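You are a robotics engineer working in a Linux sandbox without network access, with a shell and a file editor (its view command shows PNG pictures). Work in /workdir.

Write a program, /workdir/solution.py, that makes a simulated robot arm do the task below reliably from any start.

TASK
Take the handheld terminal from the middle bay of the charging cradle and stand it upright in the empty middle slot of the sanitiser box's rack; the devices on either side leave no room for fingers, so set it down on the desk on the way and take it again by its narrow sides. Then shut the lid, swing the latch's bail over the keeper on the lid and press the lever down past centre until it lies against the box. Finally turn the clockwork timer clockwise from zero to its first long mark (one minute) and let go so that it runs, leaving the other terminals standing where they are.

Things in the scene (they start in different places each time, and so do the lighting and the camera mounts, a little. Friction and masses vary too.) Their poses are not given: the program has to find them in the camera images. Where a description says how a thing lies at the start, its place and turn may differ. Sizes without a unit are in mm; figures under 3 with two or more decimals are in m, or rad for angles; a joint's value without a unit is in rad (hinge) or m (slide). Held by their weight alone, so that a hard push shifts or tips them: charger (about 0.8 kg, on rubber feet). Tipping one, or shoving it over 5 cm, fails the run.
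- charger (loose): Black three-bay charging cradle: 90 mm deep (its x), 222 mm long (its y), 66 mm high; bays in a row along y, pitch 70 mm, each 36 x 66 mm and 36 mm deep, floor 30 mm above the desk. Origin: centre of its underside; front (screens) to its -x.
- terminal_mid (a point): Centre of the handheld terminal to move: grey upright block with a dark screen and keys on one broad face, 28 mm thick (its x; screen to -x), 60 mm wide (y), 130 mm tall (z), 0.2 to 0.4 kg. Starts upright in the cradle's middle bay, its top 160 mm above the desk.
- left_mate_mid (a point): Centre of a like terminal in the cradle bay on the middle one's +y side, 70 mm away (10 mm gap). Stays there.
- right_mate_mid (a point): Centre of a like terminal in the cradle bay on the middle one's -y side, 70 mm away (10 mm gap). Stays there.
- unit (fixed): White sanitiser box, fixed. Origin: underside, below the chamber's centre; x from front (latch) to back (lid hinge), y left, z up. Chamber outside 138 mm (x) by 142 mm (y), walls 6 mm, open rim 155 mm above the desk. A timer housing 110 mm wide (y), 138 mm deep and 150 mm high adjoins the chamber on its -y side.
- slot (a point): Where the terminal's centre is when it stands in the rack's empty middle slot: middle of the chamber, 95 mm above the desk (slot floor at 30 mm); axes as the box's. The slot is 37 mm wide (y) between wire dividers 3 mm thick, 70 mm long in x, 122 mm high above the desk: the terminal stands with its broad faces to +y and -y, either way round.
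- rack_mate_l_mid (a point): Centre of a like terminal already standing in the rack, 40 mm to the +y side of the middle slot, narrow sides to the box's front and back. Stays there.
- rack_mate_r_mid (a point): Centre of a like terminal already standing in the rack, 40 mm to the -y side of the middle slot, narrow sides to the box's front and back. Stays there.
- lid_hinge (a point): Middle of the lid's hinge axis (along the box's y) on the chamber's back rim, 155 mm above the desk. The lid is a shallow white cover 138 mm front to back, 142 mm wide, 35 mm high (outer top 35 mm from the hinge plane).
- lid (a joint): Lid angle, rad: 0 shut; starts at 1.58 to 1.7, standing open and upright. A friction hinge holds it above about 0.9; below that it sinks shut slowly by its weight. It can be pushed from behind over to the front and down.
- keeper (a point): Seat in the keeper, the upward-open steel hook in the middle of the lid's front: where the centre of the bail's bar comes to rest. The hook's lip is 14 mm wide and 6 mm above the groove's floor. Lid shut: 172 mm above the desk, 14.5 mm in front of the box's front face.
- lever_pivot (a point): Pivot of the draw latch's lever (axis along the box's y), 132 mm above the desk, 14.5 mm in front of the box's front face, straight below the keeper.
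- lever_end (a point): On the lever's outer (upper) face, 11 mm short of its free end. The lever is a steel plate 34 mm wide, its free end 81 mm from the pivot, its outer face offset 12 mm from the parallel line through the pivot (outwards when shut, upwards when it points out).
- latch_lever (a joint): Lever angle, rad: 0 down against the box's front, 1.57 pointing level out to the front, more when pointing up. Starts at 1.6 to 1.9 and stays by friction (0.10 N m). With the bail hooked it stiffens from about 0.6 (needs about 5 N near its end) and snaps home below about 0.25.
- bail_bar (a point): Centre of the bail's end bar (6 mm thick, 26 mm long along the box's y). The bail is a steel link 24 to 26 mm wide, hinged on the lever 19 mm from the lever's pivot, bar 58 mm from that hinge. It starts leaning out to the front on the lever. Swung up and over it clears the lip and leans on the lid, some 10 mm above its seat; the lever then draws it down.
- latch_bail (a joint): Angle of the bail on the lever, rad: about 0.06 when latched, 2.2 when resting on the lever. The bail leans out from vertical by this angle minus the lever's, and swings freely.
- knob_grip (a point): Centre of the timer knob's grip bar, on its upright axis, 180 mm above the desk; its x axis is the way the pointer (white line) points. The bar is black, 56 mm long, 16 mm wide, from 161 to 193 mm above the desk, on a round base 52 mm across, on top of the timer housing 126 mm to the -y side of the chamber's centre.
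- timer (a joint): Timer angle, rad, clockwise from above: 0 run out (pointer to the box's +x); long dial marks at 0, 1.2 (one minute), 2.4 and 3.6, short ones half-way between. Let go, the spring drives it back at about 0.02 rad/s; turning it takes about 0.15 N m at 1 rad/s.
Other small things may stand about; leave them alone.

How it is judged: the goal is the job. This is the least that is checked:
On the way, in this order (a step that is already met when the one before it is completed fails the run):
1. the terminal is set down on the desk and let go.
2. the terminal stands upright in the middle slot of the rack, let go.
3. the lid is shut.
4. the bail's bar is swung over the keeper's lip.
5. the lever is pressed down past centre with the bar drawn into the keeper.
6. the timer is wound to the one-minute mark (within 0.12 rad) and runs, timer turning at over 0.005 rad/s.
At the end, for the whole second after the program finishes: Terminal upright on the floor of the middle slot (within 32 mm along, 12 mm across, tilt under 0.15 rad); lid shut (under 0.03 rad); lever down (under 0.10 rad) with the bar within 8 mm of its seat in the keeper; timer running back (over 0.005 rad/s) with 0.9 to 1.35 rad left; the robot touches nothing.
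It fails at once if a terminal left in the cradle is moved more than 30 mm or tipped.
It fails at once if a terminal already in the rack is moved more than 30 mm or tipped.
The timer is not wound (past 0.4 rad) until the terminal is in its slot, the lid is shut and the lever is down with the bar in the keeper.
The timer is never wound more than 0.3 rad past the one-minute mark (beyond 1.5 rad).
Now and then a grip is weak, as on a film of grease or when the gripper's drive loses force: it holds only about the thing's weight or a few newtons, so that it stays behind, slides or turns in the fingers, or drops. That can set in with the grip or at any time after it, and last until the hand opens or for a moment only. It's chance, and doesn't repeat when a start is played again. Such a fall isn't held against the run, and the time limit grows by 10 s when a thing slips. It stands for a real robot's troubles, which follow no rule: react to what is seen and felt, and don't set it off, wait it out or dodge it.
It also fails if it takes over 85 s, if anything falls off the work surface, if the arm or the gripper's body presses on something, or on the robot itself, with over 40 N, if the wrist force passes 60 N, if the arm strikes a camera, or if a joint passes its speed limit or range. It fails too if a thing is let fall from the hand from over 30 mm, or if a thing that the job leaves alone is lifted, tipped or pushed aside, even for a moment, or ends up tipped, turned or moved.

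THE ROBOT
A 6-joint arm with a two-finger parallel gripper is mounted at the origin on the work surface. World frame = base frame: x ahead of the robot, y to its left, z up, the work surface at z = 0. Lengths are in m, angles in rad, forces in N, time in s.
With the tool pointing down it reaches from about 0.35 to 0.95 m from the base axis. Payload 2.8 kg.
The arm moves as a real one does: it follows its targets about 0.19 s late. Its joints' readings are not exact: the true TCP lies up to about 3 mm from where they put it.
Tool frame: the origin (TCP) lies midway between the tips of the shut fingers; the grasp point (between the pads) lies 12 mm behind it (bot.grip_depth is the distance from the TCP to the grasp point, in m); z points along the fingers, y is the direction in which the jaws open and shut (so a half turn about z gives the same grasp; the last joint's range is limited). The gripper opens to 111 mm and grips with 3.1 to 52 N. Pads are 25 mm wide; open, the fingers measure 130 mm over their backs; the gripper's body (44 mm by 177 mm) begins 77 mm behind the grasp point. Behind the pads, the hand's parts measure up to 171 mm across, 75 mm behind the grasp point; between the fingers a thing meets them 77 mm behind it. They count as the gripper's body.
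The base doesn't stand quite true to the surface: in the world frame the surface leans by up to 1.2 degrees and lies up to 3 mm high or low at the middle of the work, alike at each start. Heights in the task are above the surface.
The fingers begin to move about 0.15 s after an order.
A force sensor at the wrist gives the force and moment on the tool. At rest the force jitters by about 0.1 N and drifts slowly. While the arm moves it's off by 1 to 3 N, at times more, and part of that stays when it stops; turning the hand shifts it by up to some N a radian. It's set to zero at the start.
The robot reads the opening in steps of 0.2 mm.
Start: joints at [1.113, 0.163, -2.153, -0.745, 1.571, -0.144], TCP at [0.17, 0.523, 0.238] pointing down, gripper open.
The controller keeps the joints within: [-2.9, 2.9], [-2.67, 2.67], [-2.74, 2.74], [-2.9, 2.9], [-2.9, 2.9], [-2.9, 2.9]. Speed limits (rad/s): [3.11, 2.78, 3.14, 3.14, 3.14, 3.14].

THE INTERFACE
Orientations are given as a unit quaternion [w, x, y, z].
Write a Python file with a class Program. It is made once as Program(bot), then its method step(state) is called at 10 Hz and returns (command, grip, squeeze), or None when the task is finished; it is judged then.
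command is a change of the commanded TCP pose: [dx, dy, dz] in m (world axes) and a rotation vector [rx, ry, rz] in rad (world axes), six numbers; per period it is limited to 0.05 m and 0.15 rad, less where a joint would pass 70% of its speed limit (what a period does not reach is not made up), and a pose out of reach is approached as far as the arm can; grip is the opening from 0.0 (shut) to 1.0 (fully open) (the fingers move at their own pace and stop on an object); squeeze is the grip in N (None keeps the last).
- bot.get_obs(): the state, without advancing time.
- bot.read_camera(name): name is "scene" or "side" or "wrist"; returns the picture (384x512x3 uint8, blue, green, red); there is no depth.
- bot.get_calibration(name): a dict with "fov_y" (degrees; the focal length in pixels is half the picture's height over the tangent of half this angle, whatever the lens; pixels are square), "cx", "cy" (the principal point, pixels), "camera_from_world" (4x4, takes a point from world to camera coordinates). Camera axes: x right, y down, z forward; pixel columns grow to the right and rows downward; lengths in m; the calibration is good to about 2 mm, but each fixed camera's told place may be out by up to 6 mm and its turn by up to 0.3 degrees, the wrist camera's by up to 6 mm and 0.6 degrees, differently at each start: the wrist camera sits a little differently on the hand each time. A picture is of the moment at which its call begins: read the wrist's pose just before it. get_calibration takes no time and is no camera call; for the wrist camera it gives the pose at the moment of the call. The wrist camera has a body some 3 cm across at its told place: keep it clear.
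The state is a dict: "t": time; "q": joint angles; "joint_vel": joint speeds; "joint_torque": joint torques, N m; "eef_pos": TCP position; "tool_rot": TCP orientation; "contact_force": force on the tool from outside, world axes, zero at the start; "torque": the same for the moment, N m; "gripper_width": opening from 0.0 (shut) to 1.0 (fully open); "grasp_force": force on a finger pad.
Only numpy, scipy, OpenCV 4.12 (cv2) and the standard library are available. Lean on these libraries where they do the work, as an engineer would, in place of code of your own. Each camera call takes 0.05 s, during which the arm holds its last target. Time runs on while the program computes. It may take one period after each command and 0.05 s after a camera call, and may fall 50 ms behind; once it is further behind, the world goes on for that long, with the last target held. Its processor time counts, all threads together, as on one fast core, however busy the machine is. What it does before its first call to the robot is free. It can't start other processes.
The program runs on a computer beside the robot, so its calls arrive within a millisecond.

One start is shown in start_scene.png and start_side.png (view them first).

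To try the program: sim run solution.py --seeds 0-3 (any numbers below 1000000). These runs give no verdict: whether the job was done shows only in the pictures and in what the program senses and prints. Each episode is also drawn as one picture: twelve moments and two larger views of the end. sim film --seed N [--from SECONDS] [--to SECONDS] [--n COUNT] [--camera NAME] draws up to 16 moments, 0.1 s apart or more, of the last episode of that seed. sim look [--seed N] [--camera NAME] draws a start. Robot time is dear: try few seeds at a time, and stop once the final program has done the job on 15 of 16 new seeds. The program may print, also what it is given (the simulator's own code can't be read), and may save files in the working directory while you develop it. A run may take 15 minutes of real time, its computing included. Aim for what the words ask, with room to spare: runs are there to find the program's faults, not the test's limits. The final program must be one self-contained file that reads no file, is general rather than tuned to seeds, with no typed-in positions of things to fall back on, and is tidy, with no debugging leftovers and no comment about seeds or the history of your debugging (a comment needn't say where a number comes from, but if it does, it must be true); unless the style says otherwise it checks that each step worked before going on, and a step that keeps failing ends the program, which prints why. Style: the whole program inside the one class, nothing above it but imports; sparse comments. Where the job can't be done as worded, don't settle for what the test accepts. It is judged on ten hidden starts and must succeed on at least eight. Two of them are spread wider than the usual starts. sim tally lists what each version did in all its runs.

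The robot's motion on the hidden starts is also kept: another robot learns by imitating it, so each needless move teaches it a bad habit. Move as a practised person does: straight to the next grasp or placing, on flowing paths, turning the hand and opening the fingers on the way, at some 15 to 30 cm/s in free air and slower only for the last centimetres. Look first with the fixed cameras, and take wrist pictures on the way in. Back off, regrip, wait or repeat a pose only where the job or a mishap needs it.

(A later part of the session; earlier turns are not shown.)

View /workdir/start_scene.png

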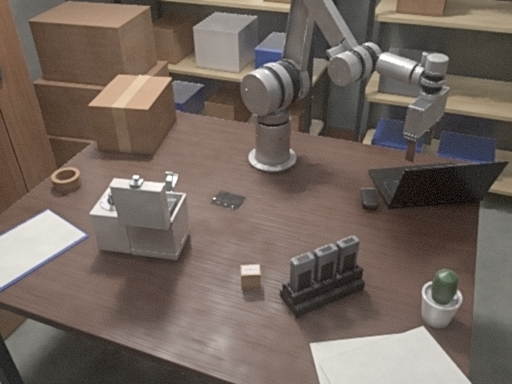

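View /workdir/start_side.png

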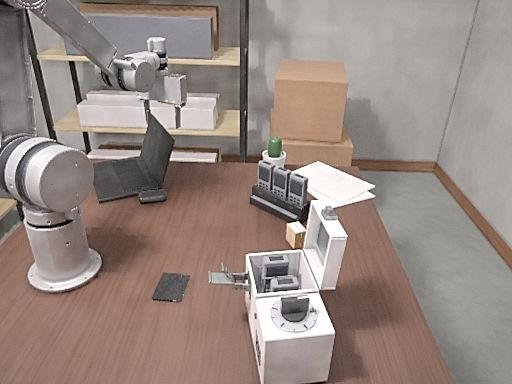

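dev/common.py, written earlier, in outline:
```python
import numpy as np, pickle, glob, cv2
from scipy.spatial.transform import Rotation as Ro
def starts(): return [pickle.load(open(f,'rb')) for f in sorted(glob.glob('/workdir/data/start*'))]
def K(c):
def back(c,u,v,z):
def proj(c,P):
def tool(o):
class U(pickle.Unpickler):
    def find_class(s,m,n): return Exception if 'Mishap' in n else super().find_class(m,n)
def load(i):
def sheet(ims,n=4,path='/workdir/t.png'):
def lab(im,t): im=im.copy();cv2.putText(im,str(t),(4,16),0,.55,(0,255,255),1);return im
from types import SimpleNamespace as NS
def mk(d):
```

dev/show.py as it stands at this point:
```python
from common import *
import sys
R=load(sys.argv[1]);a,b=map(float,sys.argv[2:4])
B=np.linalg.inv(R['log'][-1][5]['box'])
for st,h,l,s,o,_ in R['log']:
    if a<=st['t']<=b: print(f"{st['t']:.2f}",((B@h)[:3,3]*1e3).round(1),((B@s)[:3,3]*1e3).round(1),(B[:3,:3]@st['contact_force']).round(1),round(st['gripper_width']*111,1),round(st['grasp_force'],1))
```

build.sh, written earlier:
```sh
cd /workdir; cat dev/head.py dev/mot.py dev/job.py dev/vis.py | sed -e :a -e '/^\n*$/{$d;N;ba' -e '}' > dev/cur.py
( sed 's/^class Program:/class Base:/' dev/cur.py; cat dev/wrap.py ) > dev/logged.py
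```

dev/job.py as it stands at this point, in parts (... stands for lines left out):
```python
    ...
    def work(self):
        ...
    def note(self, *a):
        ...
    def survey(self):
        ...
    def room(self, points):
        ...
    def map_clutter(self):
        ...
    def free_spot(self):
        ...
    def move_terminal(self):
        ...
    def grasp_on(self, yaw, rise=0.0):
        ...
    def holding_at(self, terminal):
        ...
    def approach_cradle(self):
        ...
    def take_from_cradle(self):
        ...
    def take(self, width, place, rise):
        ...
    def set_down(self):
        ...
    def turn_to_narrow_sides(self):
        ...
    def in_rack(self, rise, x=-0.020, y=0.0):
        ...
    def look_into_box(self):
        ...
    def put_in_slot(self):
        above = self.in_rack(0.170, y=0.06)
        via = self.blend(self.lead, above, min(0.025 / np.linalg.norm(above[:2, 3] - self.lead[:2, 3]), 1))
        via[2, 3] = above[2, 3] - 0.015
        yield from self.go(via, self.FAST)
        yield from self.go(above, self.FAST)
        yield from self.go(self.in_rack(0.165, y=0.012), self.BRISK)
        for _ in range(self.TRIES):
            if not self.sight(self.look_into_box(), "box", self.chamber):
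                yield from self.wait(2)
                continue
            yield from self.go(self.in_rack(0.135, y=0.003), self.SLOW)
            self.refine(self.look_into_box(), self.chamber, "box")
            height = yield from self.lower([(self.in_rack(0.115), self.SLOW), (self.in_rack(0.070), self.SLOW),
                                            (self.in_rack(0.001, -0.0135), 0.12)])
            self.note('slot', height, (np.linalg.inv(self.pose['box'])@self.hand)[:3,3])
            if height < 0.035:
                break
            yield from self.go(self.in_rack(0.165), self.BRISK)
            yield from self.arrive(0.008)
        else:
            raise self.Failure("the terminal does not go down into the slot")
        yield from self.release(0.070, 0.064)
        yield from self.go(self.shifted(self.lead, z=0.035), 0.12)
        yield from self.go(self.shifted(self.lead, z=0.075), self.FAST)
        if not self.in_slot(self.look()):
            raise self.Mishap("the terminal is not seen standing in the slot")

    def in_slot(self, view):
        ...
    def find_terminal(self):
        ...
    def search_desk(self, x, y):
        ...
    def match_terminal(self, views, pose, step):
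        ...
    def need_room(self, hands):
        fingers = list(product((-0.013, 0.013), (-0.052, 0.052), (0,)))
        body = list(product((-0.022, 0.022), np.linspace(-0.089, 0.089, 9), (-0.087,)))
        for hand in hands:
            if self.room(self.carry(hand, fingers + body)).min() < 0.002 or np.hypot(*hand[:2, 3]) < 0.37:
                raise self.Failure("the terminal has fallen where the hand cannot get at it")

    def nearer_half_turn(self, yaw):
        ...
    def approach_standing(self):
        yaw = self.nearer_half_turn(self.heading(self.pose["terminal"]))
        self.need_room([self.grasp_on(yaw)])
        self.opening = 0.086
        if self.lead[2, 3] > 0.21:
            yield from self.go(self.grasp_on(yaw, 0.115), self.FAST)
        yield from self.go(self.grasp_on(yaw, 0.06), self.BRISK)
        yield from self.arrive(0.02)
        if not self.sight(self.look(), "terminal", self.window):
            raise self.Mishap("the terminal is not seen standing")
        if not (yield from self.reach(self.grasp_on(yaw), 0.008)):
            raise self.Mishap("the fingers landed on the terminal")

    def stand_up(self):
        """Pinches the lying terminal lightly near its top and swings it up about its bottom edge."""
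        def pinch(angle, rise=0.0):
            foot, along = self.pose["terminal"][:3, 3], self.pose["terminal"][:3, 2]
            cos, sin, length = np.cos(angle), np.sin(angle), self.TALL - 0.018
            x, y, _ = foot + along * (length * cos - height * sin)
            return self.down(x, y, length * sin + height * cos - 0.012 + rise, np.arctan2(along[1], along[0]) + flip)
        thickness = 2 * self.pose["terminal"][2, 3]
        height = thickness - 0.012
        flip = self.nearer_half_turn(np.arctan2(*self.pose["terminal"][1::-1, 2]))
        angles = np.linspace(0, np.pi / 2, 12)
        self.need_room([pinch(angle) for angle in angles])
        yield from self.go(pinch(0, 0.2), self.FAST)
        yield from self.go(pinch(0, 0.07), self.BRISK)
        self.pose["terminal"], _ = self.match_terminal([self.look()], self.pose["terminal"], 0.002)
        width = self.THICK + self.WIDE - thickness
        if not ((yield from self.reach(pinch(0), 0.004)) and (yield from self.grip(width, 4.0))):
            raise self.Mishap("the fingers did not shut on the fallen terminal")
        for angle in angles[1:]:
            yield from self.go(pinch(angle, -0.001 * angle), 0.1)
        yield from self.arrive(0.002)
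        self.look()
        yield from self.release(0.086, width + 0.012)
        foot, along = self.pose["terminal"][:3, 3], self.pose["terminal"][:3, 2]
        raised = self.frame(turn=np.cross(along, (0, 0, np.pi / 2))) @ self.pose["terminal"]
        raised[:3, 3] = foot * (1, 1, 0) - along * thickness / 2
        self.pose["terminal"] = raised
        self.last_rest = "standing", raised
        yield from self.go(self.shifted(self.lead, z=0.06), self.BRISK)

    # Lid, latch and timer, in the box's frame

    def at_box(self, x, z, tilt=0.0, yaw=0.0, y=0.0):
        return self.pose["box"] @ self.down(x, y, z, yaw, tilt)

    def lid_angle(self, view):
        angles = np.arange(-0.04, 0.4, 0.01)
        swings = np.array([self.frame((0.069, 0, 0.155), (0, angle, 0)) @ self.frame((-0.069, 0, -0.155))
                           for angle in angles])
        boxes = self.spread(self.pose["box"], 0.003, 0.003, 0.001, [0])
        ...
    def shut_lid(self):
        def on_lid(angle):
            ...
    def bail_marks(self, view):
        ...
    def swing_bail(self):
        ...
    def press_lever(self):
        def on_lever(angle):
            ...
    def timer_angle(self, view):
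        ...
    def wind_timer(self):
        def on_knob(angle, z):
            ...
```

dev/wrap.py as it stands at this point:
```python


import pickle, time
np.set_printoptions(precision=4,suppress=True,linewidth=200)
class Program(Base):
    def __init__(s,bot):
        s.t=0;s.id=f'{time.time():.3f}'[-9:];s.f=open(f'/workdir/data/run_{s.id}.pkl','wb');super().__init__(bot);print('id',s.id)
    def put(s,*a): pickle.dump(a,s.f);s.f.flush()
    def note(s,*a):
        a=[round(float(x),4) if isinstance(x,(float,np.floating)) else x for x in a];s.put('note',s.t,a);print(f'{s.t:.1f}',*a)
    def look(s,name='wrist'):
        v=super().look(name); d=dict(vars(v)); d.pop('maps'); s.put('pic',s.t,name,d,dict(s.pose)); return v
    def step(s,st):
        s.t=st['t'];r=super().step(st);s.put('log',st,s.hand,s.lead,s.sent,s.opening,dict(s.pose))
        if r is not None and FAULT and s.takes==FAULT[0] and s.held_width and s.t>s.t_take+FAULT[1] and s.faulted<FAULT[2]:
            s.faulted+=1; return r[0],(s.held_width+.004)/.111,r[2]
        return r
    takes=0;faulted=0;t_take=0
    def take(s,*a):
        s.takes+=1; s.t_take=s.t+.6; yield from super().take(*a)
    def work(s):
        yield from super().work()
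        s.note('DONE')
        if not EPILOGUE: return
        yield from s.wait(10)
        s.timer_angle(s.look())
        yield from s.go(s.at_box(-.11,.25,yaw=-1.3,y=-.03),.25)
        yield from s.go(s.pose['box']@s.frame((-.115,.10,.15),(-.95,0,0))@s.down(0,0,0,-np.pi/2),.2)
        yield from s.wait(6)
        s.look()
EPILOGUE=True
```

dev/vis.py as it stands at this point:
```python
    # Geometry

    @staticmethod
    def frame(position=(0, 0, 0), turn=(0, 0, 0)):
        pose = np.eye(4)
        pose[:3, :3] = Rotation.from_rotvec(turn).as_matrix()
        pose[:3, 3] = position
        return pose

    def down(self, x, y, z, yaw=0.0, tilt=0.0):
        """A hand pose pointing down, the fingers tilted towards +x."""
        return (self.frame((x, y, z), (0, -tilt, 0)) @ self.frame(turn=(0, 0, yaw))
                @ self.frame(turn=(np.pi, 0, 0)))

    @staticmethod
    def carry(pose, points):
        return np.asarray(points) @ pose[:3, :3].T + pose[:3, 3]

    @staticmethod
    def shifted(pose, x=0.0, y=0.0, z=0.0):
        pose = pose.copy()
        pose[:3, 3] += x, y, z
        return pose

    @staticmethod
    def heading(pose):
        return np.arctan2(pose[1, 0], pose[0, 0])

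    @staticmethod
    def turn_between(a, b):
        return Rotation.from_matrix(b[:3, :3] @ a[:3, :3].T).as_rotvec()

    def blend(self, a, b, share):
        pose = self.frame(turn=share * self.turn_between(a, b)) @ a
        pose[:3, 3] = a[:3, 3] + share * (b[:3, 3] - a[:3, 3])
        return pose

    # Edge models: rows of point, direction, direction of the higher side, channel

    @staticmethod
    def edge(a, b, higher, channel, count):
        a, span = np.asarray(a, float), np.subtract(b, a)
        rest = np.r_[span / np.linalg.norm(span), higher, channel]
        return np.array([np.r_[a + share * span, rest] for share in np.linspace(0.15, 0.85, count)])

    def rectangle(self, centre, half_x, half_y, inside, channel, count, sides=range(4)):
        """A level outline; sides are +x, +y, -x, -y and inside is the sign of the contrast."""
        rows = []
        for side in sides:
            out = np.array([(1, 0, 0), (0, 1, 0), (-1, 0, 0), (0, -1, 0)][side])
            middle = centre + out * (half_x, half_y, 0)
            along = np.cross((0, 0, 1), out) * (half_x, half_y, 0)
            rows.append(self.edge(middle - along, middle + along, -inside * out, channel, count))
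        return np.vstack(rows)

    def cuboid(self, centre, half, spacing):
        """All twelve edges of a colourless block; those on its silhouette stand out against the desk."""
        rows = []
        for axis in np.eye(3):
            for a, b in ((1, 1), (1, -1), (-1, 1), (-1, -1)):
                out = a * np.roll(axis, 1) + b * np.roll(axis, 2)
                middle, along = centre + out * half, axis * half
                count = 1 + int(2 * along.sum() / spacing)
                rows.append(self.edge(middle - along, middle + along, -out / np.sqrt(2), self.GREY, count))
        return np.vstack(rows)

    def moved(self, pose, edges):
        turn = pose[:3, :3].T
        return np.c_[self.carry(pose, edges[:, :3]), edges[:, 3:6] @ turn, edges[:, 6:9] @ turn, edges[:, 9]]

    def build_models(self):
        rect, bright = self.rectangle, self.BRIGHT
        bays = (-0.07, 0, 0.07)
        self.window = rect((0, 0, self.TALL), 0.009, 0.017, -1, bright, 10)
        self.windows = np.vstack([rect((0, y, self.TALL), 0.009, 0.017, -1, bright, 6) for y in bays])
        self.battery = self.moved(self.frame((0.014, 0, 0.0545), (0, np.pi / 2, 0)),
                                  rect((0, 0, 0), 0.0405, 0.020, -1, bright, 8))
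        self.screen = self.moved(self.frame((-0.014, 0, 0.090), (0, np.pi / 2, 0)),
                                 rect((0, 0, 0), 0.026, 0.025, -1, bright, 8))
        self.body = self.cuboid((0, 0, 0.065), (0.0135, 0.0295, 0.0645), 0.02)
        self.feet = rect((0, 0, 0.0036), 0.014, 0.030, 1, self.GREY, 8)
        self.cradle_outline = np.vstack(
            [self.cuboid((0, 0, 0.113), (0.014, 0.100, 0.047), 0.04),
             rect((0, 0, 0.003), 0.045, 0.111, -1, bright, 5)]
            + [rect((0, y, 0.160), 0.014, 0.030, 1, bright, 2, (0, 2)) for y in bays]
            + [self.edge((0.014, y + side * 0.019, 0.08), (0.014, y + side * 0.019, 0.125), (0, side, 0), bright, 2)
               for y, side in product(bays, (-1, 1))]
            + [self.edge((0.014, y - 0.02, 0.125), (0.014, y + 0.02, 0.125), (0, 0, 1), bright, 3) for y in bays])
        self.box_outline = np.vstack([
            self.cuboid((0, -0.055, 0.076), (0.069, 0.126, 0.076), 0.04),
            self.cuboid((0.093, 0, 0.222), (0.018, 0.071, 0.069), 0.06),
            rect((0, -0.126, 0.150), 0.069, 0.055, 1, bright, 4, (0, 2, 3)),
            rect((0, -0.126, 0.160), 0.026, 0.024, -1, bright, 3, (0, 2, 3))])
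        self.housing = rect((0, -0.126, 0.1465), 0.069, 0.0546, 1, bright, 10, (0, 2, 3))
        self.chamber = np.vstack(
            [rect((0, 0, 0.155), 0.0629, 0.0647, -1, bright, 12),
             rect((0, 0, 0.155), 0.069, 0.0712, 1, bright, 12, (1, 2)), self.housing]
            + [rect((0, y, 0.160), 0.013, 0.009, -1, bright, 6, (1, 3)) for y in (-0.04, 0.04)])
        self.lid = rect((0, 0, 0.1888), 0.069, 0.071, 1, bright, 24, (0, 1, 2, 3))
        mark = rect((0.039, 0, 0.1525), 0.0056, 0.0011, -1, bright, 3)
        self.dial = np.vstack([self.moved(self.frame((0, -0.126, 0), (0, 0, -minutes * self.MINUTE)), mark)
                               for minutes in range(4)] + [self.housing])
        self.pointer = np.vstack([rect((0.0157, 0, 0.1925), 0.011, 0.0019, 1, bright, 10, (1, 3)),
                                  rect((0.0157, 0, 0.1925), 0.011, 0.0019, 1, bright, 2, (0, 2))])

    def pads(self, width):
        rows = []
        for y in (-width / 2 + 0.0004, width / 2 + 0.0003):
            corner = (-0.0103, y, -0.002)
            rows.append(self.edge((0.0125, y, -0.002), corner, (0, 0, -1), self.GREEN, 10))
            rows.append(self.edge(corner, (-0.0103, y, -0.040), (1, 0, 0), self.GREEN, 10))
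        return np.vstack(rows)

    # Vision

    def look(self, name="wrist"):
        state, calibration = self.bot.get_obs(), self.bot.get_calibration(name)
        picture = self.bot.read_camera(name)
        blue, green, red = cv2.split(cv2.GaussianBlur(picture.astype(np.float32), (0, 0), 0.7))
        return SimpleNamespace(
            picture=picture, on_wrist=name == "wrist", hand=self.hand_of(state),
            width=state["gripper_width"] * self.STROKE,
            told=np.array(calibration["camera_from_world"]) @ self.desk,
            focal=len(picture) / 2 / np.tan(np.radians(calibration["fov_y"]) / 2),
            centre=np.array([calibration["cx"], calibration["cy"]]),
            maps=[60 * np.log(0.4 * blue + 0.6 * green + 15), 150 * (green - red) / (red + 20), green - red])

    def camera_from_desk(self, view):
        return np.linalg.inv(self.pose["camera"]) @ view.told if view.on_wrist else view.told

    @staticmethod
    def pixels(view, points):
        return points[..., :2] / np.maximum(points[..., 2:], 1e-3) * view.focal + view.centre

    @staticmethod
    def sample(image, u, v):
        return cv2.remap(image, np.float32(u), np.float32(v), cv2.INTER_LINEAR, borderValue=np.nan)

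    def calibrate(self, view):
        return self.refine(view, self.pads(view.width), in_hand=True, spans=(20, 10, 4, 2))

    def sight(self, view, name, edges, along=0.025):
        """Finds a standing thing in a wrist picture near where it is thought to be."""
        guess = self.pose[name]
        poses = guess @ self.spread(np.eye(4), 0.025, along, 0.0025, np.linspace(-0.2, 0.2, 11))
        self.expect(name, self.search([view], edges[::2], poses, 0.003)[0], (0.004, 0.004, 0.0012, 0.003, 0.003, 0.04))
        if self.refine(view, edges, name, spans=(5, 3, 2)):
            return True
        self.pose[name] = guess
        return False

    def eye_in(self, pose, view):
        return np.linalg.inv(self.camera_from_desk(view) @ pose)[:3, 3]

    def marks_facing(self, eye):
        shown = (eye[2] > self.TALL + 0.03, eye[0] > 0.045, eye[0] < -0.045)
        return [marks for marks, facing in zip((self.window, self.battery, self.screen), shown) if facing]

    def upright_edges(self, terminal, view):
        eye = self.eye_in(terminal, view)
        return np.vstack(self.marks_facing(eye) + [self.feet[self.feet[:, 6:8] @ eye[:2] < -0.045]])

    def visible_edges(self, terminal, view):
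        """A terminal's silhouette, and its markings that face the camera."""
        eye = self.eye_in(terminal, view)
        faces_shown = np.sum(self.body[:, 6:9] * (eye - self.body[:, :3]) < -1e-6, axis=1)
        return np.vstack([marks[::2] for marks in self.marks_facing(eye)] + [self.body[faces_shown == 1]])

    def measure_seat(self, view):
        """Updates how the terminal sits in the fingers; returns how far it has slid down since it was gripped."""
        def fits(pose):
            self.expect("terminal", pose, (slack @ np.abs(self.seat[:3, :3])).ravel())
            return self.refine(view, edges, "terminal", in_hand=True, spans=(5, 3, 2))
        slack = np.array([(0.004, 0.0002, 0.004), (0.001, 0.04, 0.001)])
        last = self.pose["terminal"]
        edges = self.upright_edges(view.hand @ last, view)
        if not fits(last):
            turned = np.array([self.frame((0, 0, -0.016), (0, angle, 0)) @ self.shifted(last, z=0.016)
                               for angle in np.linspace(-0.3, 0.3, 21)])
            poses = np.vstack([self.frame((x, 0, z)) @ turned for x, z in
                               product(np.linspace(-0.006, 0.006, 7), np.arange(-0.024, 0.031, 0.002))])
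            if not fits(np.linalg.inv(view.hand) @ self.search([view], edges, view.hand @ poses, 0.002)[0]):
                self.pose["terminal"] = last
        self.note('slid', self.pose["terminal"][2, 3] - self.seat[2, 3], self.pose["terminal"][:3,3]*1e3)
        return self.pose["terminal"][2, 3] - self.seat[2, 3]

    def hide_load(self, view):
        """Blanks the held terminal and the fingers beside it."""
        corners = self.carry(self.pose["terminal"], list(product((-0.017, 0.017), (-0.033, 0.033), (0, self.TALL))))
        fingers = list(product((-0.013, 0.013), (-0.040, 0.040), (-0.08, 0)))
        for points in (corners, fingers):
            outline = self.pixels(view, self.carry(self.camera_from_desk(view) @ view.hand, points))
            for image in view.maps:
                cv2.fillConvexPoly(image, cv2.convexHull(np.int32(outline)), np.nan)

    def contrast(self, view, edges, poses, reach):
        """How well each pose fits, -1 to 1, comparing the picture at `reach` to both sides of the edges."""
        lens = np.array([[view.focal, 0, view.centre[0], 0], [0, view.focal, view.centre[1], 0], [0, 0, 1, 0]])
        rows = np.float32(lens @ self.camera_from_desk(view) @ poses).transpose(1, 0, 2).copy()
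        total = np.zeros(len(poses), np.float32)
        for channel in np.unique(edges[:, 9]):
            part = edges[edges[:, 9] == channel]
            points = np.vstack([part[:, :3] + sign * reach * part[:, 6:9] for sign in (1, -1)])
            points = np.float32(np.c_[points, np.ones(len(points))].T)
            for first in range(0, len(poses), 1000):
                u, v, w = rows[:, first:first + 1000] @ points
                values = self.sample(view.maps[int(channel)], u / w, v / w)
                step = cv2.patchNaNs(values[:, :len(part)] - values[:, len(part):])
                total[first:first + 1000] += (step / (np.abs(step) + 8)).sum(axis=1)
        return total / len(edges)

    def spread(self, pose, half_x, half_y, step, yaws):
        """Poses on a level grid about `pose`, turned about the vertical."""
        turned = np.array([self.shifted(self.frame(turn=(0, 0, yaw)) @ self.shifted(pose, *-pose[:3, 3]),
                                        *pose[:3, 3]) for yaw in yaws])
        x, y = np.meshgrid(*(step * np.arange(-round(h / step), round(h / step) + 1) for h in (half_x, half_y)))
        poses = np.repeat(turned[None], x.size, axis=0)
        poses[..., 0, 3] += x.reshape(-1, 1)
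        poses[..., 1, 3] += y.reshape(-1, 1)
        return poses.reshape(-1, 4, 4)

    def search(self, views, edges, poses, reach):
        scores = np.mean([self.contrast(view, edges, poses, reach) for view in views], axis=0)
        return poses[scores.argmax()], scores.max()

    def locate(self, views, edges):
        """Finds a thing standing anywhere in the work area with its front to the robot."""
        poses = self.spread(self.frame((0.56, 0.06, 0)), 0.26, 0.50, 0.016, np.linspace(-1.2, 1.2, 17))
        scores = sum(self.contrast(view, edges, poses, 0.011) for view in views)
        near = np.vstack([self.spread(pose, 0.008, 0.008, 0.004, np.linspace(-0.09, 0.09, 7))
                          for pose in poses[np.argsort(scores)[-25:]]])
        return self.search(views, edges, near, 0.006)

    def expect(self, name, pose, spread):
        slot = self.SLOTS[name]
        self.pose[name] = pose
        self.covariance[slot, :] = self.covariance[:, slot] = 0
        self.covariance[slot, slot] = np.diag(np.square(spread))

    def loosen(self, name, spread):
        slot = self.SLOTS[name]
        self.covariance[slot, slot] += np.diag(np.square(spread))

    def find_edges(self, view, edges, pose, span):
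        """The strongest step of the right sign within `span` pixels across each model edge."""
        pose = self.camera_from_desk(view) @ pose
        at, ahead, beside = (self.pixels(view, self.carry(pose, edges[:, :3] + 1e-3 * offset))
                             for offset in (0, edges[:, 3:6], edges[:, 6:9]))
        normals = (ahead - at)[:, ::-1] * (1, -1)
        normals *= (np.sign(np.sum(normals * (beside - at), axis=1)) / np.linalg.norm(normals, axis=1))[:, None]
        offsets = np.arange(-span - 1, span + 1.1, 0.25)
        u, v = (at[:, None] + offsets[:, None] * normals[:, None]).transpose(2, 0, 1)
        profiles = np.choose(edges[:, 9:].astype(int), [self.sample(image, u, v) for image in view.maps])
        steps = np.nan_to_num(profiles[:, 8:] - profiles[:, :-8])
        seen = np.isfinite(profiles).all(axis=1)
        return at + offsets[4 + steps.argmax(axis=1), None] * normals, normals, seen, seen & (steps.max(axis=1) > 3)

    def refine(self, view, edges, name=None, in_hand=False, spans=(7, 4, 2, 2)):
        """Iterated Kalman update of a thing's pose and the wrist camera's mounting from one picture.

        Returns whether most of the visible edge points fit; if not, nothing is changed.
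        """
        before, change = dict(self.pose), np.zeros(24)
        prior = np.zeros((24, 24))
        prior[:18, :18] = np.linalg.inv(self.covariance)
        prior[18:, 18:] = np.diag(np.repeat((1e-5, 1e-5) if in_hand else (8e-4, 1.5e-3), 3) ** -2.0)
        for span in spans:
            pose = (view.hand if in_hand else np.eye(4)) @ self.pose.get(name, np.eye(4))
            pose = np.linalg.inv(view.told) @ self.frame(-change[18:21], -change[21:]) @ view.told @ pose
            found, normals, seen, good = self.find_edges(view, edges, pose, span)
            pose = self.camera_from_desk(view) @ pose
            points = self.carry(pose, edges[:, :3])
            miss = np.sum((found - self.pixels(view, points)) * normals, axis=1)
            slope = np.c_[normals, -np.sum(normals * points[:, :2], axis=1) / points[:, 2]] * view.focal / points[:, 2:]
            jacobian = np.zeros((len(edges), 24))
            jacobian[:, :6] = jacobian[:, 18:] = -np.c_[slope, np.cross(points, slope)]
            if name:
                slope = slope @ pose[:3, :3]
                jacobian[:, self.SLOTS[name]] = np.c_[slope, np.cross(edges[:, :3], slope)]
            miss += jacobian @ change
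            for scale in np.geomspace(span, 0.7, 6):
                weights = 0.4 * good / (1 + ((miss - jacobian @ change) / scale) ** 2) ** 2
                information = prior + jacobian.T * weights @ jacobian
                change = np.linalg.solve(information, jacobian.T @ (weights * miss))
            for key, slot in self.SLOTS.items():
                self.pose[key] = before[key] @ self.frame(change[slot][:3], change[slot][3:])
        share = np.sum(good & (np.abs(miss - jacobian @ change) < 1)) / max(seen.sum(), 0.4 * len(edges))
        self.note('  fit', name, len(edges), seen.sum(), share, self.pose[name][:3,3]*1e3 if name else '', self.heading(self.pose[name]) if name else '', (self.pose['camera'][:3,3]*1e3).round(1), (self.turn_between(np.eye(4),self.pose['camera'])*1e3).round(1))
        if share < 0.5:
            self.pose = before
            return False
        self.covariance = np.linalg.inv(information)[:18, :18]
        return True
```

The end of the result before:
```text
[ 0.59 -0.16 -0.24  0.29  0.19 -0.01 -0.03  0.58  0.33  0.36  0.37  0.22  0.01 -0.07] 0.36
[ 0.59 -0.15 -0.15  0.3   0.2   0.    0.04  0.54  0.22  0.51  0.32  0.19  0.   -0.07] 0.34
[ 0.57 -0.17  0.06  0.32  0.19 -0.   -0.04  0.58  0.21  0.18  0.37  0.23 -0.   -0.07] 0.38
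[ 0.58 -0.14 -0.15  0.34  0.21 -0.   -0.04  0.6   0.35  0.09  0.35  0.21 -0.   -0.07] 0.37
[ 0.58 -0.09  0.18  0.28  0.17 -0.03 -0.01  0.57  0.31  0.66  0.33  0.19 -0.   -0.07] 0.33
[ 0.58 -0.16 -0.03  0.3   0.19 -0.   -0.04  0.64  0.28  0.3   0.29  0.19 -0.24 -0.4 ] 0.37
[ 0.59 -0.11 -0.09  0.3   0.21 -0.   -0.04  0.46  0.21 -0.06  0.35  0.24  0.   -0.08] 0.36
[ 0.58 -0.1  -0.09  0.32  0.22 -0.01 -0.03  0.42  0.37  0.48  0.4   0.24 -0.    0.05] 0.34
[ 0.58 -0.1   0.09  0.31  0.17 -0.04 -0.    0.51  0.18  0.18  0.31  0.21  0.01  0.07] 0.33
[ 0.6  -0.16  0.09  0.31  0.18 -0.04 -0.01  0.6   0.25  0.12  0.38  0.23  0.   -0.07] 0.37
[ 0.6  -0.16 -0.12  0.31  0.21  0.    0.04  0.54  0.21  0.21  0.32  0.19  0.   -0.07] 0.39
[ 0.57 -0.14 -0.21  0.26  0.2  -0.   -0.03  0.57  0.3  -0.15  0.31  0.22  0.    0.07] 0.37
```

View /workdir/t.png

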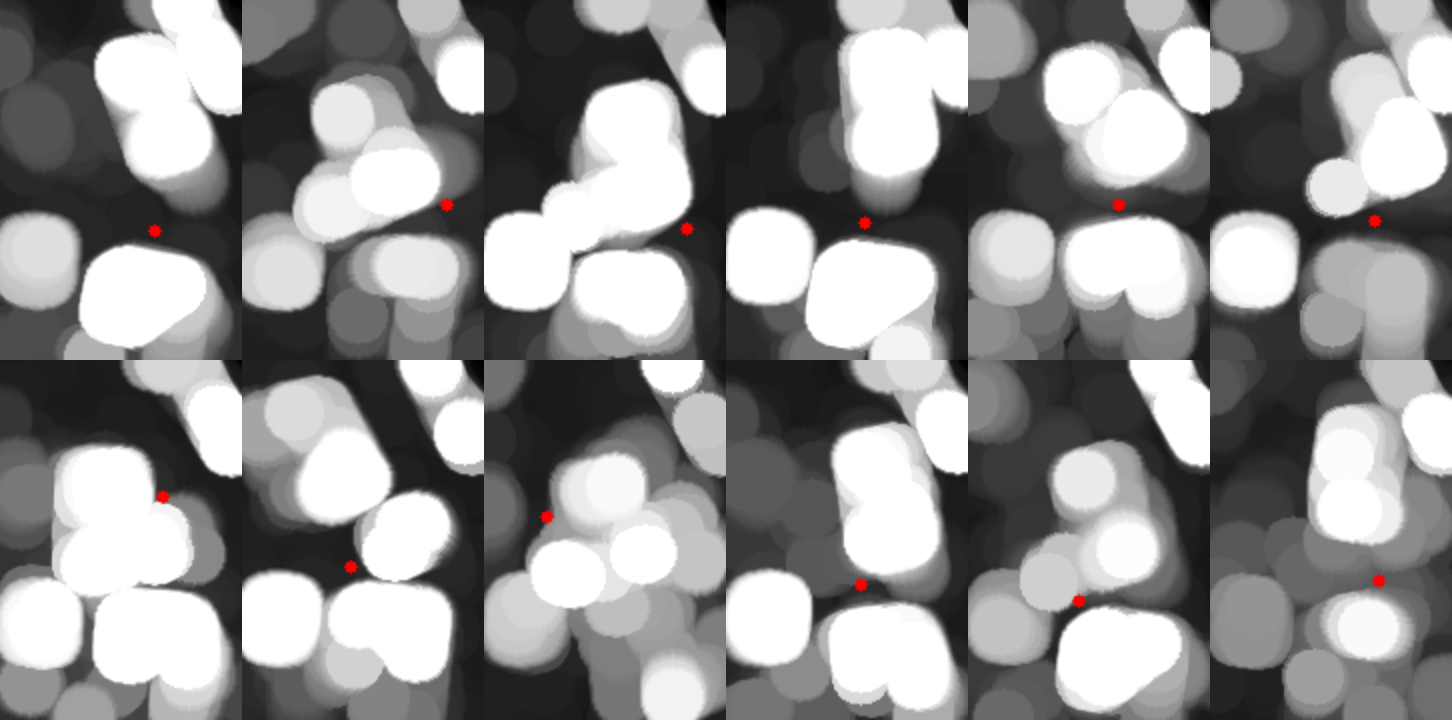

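```bash
cd /workdir; python3 - <<'E'
j=open('dev/job.py').read()
a=j.index('        above = self.in_rack(0.170'); b=j.index("        yield from self.go(self.in_rack(0.165, y=0.012)")
j=j[:a]+'''        behind_lid = self.carry(np.linalg.inv(self.pose["box"]), self.lead[:3, 3])[0] > 0.03
        way = [self.in_rack(0.170, 0.0, 0.135)] * bool(behind_lid) + [self.in_rack(0.170, y=0.06)]
        clear = self.blend(self.lead, way[0], 0.025 / max(np.linalg.norm(way[0][:2, 3] - self.lead[:2, 3]), 0.025))
        clear[2, 3] = way[0][2, 3] - 0.015
        for pose in [clear] + way:
            yield from self.go(pose, self.FAST)
'''+j[b:]
open('dev/job.py','w').write(j)
w=open('dev/wrap.py').read()
w=w.replace("    def work(s):",'''    def turn_to_narrow_sides(s):
        if FAULT and FAULT[0]=='topple':
            if FAULT[1]: yield from s.go(s.grasp_on(0),.1)
            yield from s.go(s.shifted(s.lead,z=.012),.1)
            yield from s.go(s.shifted(s.lead,*(s.pose['terminal'][:3,FAULT[1]]*FAULT[2])),.12)
            yield from s.wait(5)
            raise s.Mishap('toppled for a test')
        yield from super().turn_to_narrow_sides()
    def shut_lid(s):
        if FAULT: raise s.Failure('fault test over')
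        yield from super().shut_lid()
    def work(s):''')
open('dev/wrap.py','w').write(w)
E
r(){ sh dev/build.sh "$1"; echo "== $1"; sim run dev/logged.py --seeds $2 | cut -c1-170| grep -v "fit\|slid \|drawn\|1 run\|printed"; }; r "(1,-0.1,4)" 9; r "(1,1.55,2)" 8;  r "('topple',0,-0.09)" 9
```

```text
== (1,-0.1,4)
seed 9: ran (19.13 s, 0.28 s of it while the program computed)
  peaks (forces smoothed over 0.04 s; joint_speed as a share of its limit): {'wrist_N': 18.09, 'joint_speed': 0.42}
    id 19013.197
    0.0 survey [ 0.596 -0.16 ] 0.09 0.3093 [0.596 0.252] 0.12 0.3752
    4.2 take [ -0.3812  -0.3932 -30.8509] 0.0281 15.8787
    Recovering: the terminal slipped out of the fingers
    5.8 found cradle [[ 0.9934 -0.115   0.0001  0.5989]
     [ 0.115   0.9934 -0.0002  0.2467]
     [-0.0001  0.0002  1.      0.0294]]
    7.3 take [ -0.1126  -0.4138 -30.9308] 0.0281 15.8223
    7.8 spot [0.545 0.03  0.   ]
    10.3 desk 0.0003 [0.5456 0.0299 0.0979]
    12.4 take [  0.4139  -0.291  -31.1384] 0.0601 15.9323
    16.9 slot -0.0003 [-0.0161 -0.0008  0.1291]
    17.8 in slot -0.0124 -0.0016 0.1603
    Stopped at 17.8 s: fault test over
== (1,1.55,2)
seed 8: ran (10.1 s, 0.5 s of it while the program computed)
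  peaks (forces smoothed over 0.04 s; joint_speed as a share of its limit): {'wrist_N': 5.16, 'joint_speed': 0.49}
    id 19031.993
    0.0 survey [ 0.576 -0.096] 0.09 0.3085 [0.508 0.18 ] 0.18 0.3134
    4.1 take [  0.0817  -0.7014 -30.4133] 0.0281 15.8123
    4.6 spot [0.35  0.215 0.   ]
    Recovering: the terminal slipped out of the fingers
    8.4 desk search [0.1  0.12 0.12 0.1  0.1  0.12 0.12 0.1  0.1  0.12 0.12 0.1  0.1  0.12 0.12 0.1  0.16 0.14 0.12 0.13 0.17 0.19 0.16 0.09 0.16 0.13 0.12 0.08 0.16 0.13
     0.35 0.39 0.51 0.34 0.36 0.39 0.5  0.34 0.35]
    8.4 found lying [[ 0.8061  0.      0.5917  0.3843]
     [-0.5917 -0.      0.8061  0.2551]
     [ 0.     -1.      0.      0.03  ]]
    Stopped at 8.4 s: the terminal has fallen where the hand cannot get at it
== ('topple',0,-0.09)
seed 9: ran (45.5 s, 1.15 s of it while the program computed)
  peaks (forces smoothed over 0.04 s; joint_speed as a share of its limit): {'wrist_N': 25.37, 'joint_speed': 0.43}
    id 19045.656
    0.0 survey [ 0.596 -0.16 ] 0.09 0.3093 [0.596 0.252] 0.12 0.3752
    4.2 take [ -0.3845  -0.3936 -30.8511] 0.0281 15.8669
    4.7 spot [0.545 0.03  0.   ]
    7.1 desk 0.0013 [0.5448 0.0298 0.0981]
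    Recovering: toppled for a test
    11.4 desk search [0.12 0.09 0.09 0.12 0.11 0.09 0.09 0.11 0.1  0.09 0.09 0.1  0.19 0.16 0.16 0.19 0.15 0.42 0.25 0.25 0.25 0.43 0.26 0.36 0.25 0.43 0.26 0.34 0.25 0.4
     0.19 0.26 0.21 0.2  0.2  0.19 0.23 0.16 0.17]
    11.4 found lying [[ 0.      0.6235 -0.7818  0.535 ]
     [-0.      0.7818  0.6235  0.0367]
     [ 1.      0.      0.      0.014 ]]
    Recovering: the fingers did not shut on the terminal
    22.6 desk search [0.15 0.13 0.13 0.15 0.12 0.13 0.13 0.12 0.15 0.08 0.08 0.15 0.15 0.11 0.11 0.15 0.18 0.39 0.25 0.24 0.23 0.4  0.31 0.36 0.22 0.41 0.3  0.36 0.23 0.4
     0.15 0.18 0.23 0.14 0.15 0.2  0.21 0.21 0.2 ]
    22.6 found lying [[ 0.      0.613  -0.7901  0.5752]
     [-0.      0.7901  0.613   0.0073]
     [ 1.      0.      0.      0.014 ]]
    Recovering: the fingers did not shut on the terminal
    33.8 desk search [0.15 0.15 0.15 0.15 0.17 0.18 0.18 0.17 0.14 0.16 0.16 0.14 0.14 0.13 0.13 0.14 0.23 0.36 0.21 0.24 0.24 0.4  0.31 0.31 0.25 0.4  0.31 0.31 0.25 0.4
     0.18 0.21 0.15 0.2  0.17 0.26 0.2  0.29 0.22]
    33.8 found lying [[ 0.      0.6235 -0.7818  0.6143]
     [-0.      0.7818  0.6235 -0.0252]
     [ 1.      0.      0.      0.014 ]]
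    Recovering: the fingers landed on the terminal
    43.8 desk search [0.11 0.12 0.12 0.11 0.14 0.19 0.19 0.14 0.13 0.19 0.19 0.13 0.12 0.19 0.19 0.12 0.2  0.38 0.21 0.26 0.23 0.4  0.22 0.26 0.22 0.4  0.24 0.23 0.22 0.4
     0.19 0.26 0.22 0.22 0.22 0.26 0.22 0.21 0.21]
    43.8 found lying [[ 0.      0.613  -0.7901  0.6479]
     [-0.      0.7901  0.613  -0.0492]
     [ 1.      0.      0.      0.014 ]]
    Stopped at 43.8 s: the terminal has fallen where the hand cannot get at it
```

```bash
cd /workdir; sim film --seed 9 --from 11.4 --to 20 --n 12 --camera scene; cd dev; python3 -c "
from common import *
sheet([lab(p[2]['picture'],f'{p[0]:.1f}') for p in load('19045')['pic'] if 9<p[0]<22]+[p[2]['picture'] for p in load('19031')['pic'][-3:]])"; python3 show.py 19045 13 20 | awk 'NR%2'
```

View /workdir/t.png

```text
picture: /workdir/pics/part_1_9.png
13.07 [-118.8  279.2  125.1] [-124.1  278.9   76.8] [-1.3  1.1  0.7] 86.0 0.0
13.32 [-119.5  279.2   90.5] [-124.4  279.3   58.4] [-0.6 -1.1  0.9] 86.0 0.0
13.53 [-119.6  279.2   69.5] [-124.8  279.8   42.9] [-0.1  0.7 -0.2] 86.0 0.0
13.72 [-120.9  279.9   53. ] [-125.2  280.3   27.3] [-0.  -0.3 -0.2] 86.0 0.0
13.93 [-124.   280.5   36.6] [-125.6  280.8   11.8] [-0.6 -1.1 -0.5] 86.0 0.0
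14.12 [-125.4  281.    20.7] [-125.8  281.     4. ] [-0.5  0.2  0.5] 86.0 0.0
14.32 [-126.   281.4    8. ] [-125.8  281.     4. ] [-0.1 -0.1 -0.2] 86.0 0.0
14.53 [-125.7  281.4    5.2] [-125.8  281.     4. ] [ 0.1 -0.3 -0.4] 86.0 0.0
14.72 [-125.   281.2    5.6] [-125.8  281.     4. ] [-0.4 -0.4 -0.2] 72.7 0.0
14.93 [-125.3  281.2    5. ] [-125.4  280.6    6.6] [-3.3 -0.3  7.6] 59.9 4.0
15.12 [-125.2  281.3    5.1] [-123.1  278.4   19.5] [-1.8 -0.5  1.2] 59.9 4.0
15.32 [-123.9  281.2   12.2] [-119.1  274.5   34.5] [-0.8 -0.7 -4. ] 59.9 4.0
15.53 [-117.6  279.2   31.1] [-113.5  269.2   48.4] [-0.6 -0.  -3.3] 59.9 4.0
15.72 [-116.   274.6   44.3] [-106.5  262.5   61.2] [-0.6 -0.3 -2.6] 59.9 4.0
15.93 [-110.3  268.6   57.3] [-98.3 254.7  72.4] [-0.5 -0.4 -2.4] 59.9 4.0
16.12 [-102.5  261.2   69.2] [-89.  245.8  81.9] [-0.4  1.3 -3.1] 59.9 4.0
16.32 [-93.5 252.6  79.3] [-78.8 236.   89.5] [-0.7 -0.1 -2.1] 59.9 4.0
16.52 [-82.8 241.1  87.3] [-67.9 225.6  95. ] [-0.4  0.2 -2.8] 59.9 4.0
16.73 [-71.9 229.9  93.4] [-56.6 214.7  98.3] [-0.8 -0.1 -3. ] 59.9 4.0
16.93 [-60.7 219.2  97.6] [-45.  203.6  99.3] [-0.9 -0.5 -4.4] 59.9 4.0
17.12 [-48.3 208.1 101.6] [-35.3 194.4  98.6] [ 0.7 -0.3 -3.6] 59.9 4.0
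17.32 [-37.3 197.8 102.4] [-33.3 192.5  98.4] [ 0.1 -1.4 -4.3] 59.9 4.0
17.52 [-34.  193.4  99. ] [-33.3 192.5  98.4] [-0.4 -0.7 -3.4] 59.9 4.0
17.77 [-33.  193.   99.3] [-33.3 192.5  98.4] [-0.6 -0.7  0.4] 62.6 0.0
17.98 [-32.8 192.9  99.4] [-33.3 192.5 113.4] [-0.2  0.1  0.5] 83.6 0.0
18.18 [-35.7 193.3 102. ] [-33.3 192.5 143.4] [-2.2  0.4 -1.7] 86.0 0.0
18.38 [-33.6 192.9 130.1] [-34.3 193.4 158.1] [-1.7 -0.3  0.4] 86.0 0.0
18.62 [-33.1 192.9 156. ] [-34.6 193.8 150.5] [-0.6 -0.6 -0.1] 86.0 0.0
18.82 [-33.6 193.  156.2] [-34.3 193.6 135.5] [-1.  -0.3 -0.7] 86.0 0.0
19.02 [-31.7 192.7 144. ] [-34.  193.3 120.6] [-1.  -0.5  0.3] 86.0 0.0
19.23 [-33.5 193.  126.3] [-33.7 193.1 105.6] [-2.1 -1.1 -0.2] 86.0 0.0
19.43 [-33.4 192.9 111.9] [-33.5 193.   98.1] [-0.5  0.3  0.2] 86.0 0.0
19.62 [-33.8 192.9 100.5] [-33.5 193.   98.1] [-1.7 -0.2 -0.3] 86.0 0.0
19.82 [-33.3 192.8  99. ] [-33.5 193.   98.1] [-0.2  0.1  0.1] 72.7 0.0
```

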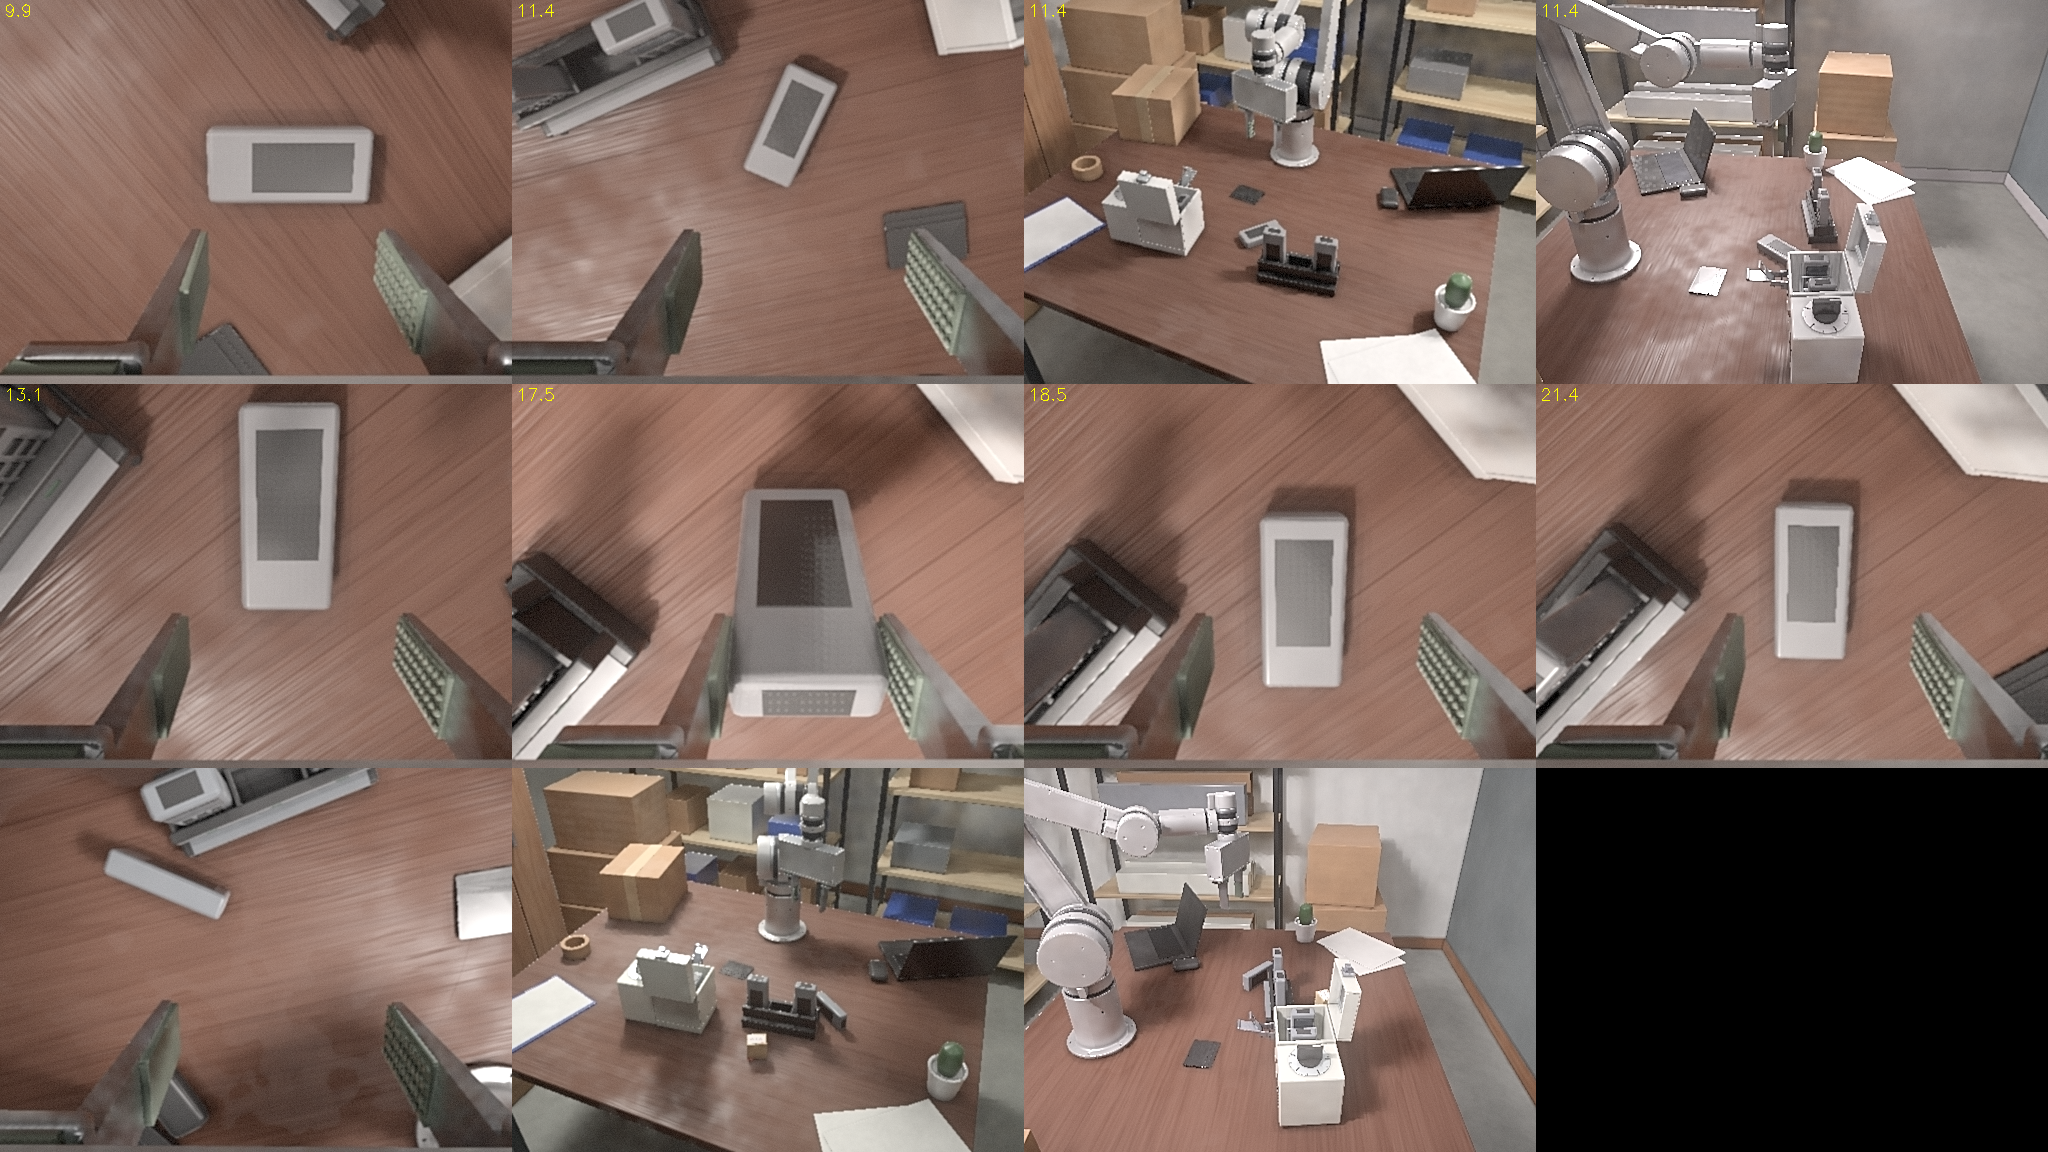

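```bash
cd /workdir; python3 - <<'E'
j=open('dev/job.py').read()
a=j.index('    def stand_up'); b=j.index('    # Lid, latch')
j=j[:a]+'''    def stand_up(self):
        """Pinches the lying terminal lightly near its top and swings it up about its bottom edge.

        It turns between the pads while its weight or the desk can turn it; in between, the hand tilts with it.
        """
        def swung(angle):
            foot, along = self.pose["terminal"][:3, 3] * (1, 1, 0), self.pose["terminal"][:3, 2]
            return self.frame(foot, np.cross(self.DOWN, along) * angle) @ self.frame(-foot) @ self.pose["terminal"]

        def pinch(angle, rise=0.0):
            lying = self.pose["terminal"]
            point = self.carry(lying, (0, 0, self.TALL - 0.018)) + (0, 0, thickness / 2 - 0.012)
            point = self.carry(swung(angle) @ np.linalg.inv(lying), point) + (0, 0, rise - 0.003 * angle)
            return (self.frame(point, (0, 0, np.arctan2(lying[1, 2], lying[0, 2])))
                    @ self.down(0, 0, 0, flip, np.clip(angle - 0.65, 0, 0.7)) @ self.frame((0, 0, 0.012)))
        thickness = 2 * self.pose["terminal"][2, 3]
        width = self.THICK + self.WIDE - thickness
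        flip = self.nearer_half_turn(np.arctan2(self.pose["terminal"][1, 2], self.pose["terminal"][0, 2]))
        angles = np.linspace(0, np.pi / 2, 14)
        self.need_room([pinch(angle) for angle in angles])
        yield from self.go(pinch(0, 0.2), self.FAST)
        yield from self.go(pinch(0, 0.07), self.BRISK)
        self.pose["terminal"], _ = self.match_terminal([self.look()], self.pose["terminal"], 0.002)
        if not ((yield from self.reach(pinch(0), 0.004)) and (yield from self.grip(width, 3.2))):
            raise self.Mishap("the fingers did not shut on the fallen terminal")
        for angle in angles[1:]:
            yield from self.go(pinch(angle), self.SLOW)
        yield from self.wait(4)
        self.look()
        yield from self.release(0.086, width + 0.012)
        self.pose["terminal"] = swung(np.pi / 2)
        self.last_rest = "standing", self.pose["terminal"]
        yield from self.go(self.lead @ self.frame((0, 0, -0.08)), self.BRISK)

'''+j[b:]
j=j.replace('''np.linspace(-0.089, 0.089, 9), (-0.087,)))''','''np.linspace(-0.089, 0.089, 9), (-0.087, -0.163)))''')
j=j.replace('''            if self.room(self.carry(hand, fingers + body)).min() < 0.002 or np.hypot(*hand[:2, 3]) < 0.37:''','''            wrist = self.carry(hand, (0, 0, -0.232))
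            if self.room(self.carry(hand, fingers + body)).min() < 0.002 or np.hypot(*wrist[:2]) < 0.36:''')
j=j.replace("        yield from self.arrive(0.02)\n","        yield from self.arrive(0.015)\n")
open('dev/job.py','w').write(j)
s=open('dev/vis.py').read()
s=s.replace("if share < 0.5:","if share < (0.72 if edges is self.window else 0.5):")
open('dev/vis.py','w').write(s)
E
cat > dev/r.sh <<'E'
cd /workdir; sh dev/build.sh "$1"; echo "== $1"; sim run dev/logged.py --seeds $2 > out.txt; cut -c1-170 out.txt| grep -v "fit\|slid \|drawn\|[0-9] run\|printed\|^     "
E
sh dev/r.sh "('topple',0,-0.09)" 9; sh dev/r.sh "('topple',0,0.09)" 10;  sh dev/r.sh "('topple',1,0.11)" 2; grep -h "terminal 40 " out.txt | cut -c1-50
```

```text
== ('topple',0,-0.09)
seed 9: stopped at 17.82 s: the arm or the gripper's body pressed on something with over 40 N (arm wrist2 on lid_c1) (17.82 s, 0.52 s of it while the program computed)
  peaks (forces smoothed over 0.04 s; joint_speed as a share of its limit): {'wrist_N': 16.76, 'joint_speed': 0.43}
    id 19171.691
    0.0 survey [ 0.596 -0.16 ] 0.09 0.3093 [0.596 0.252] 0.12 0.3752
    4.2 take [ -0.3841  -0.3916 -30.853 ] 0.0281 15.8703
    4.7 spot [0.545 0.03  0.   ]
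    7.1 desk 0.0014 [0.5449 0.0299 0.098 ]
    Recovering: toppled for a test
    11.4 desk search [0.09 0.09 0.09 0.09 0.12 0.09 0.09 0.12 0.11 0.09 0.09 0.11 0.19 0.17 0.17 0.19 0.15 0.42 0.25 0.25 0.25 0.43 0.26 0.35 0.24 0.44 0.26 0.35 0.24 0.4
    11.4 found lying [[ 0.      0.6235 -0.7818  0.5359]
== ('topple',0,0.09)
seed 10: stopped at 10.55 s: the force at the wrist passed 60 N (10.55 s, 0.27 s of it while the program computed)
  peaks (forces smoothed over 0.04 s; joint_speed as a share of its limit): {'wrist_N': 60.26, 'joint_speed': 0.27}
    id 19187.266
    0.0 survey [ 0.596 -0.164] -0.12 0.3081 [0.536 0.212] 0.21 0.3152
    4.1 take [ -0.2425  -0.498  -30.6053] 0.0281 15.9028
    4.6 spot [ 0.47 -0.01  0.  ]
    7.1 desk -0.0001 [ 0.4702 -0.0097  0.0989]
    Recovering: toppled for a test
== ('topple',1,0.11)
seed 2: ran (33.07 s, 0.97 s of it while the program computed)
  peaks (forces smoothed over 0.04 s; joint_speed as a share of its limit): {'wrist_N': 33.7, 'joint_speed': 0.45}
    id 19197.443
    0.0 survey [ 0.58  -0.144] -0.15 0.3403 [0.604 0.348] 0.09 0.3501
    4.1 take [ -0.3643  -0.3555 -30.8586] 0.0281 15.879
    4.6 spot [0.54 0.04 0.  ]
    7.5 desk -0.0008 [0.541  0.0402 0.0981]
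    Recovering: toppled for a test
    12.8 desk search [0.11 0.15 0.15 0.11 0.1  0.14 0.14 0.1  0.11 0.15 0.15 0.11 0.07 0.11 0.11 0.07 0.16 0.16 0.13 0.12 0.16 0.12 0.12 0.12 0.06 0.1  0.17 0.09 0.13 0.1
    12.8 found lying [[-0.692  -0.     -0.7219  0.6717]
    Recovering: the terminal is not seen standing
    25.8 desk search [0.15 0.16 0.16 0.15 0.17 0.17 0.17 0.17 0.15 0.16 0.16 0.15 0.18 0.17 0.17 0.18 0.16 0.09 0.13 0.11 0.14 0.09 0.13 0.09 0.13 0.13 0.11 0.08 0.13 0.0
    25.8 found lying [[-0.272  -0.      0.9623  0.595 ]
    Recovering: the fingers did not shut on the fallen terminal
    31.4 desk search [0.16 0.14 0.14 0.16 0.17 0.15 0.15 0.17 0.16 0.14 0.14 0.16 0.17 0.14 0.14 0.17 0.09 0.06 0.11 0.09 0.14 0.07 0.12 0.11 0.1  0.07 0.05 0.09 0.04 0.0
    31.4 found lying [[ 0.5719  0.     -0.8203  0.7155]
    Stopped at 31.4 s: the terminal has fallen where the hand cannot get at it
    2.7   fit terminal 40 40 0.75 [603.7955 339.19
    7.8   fit terminal 40 40 1.0 [542.0788  40.617
    22.2   fit terminal 40 40 0.3 [668.1485 188.09
    22.9   fit terminal 40 40 0.3 [678.4318 194.95
    30.1   fit terminal 40 40 0.25 [674.3704 187.4
```

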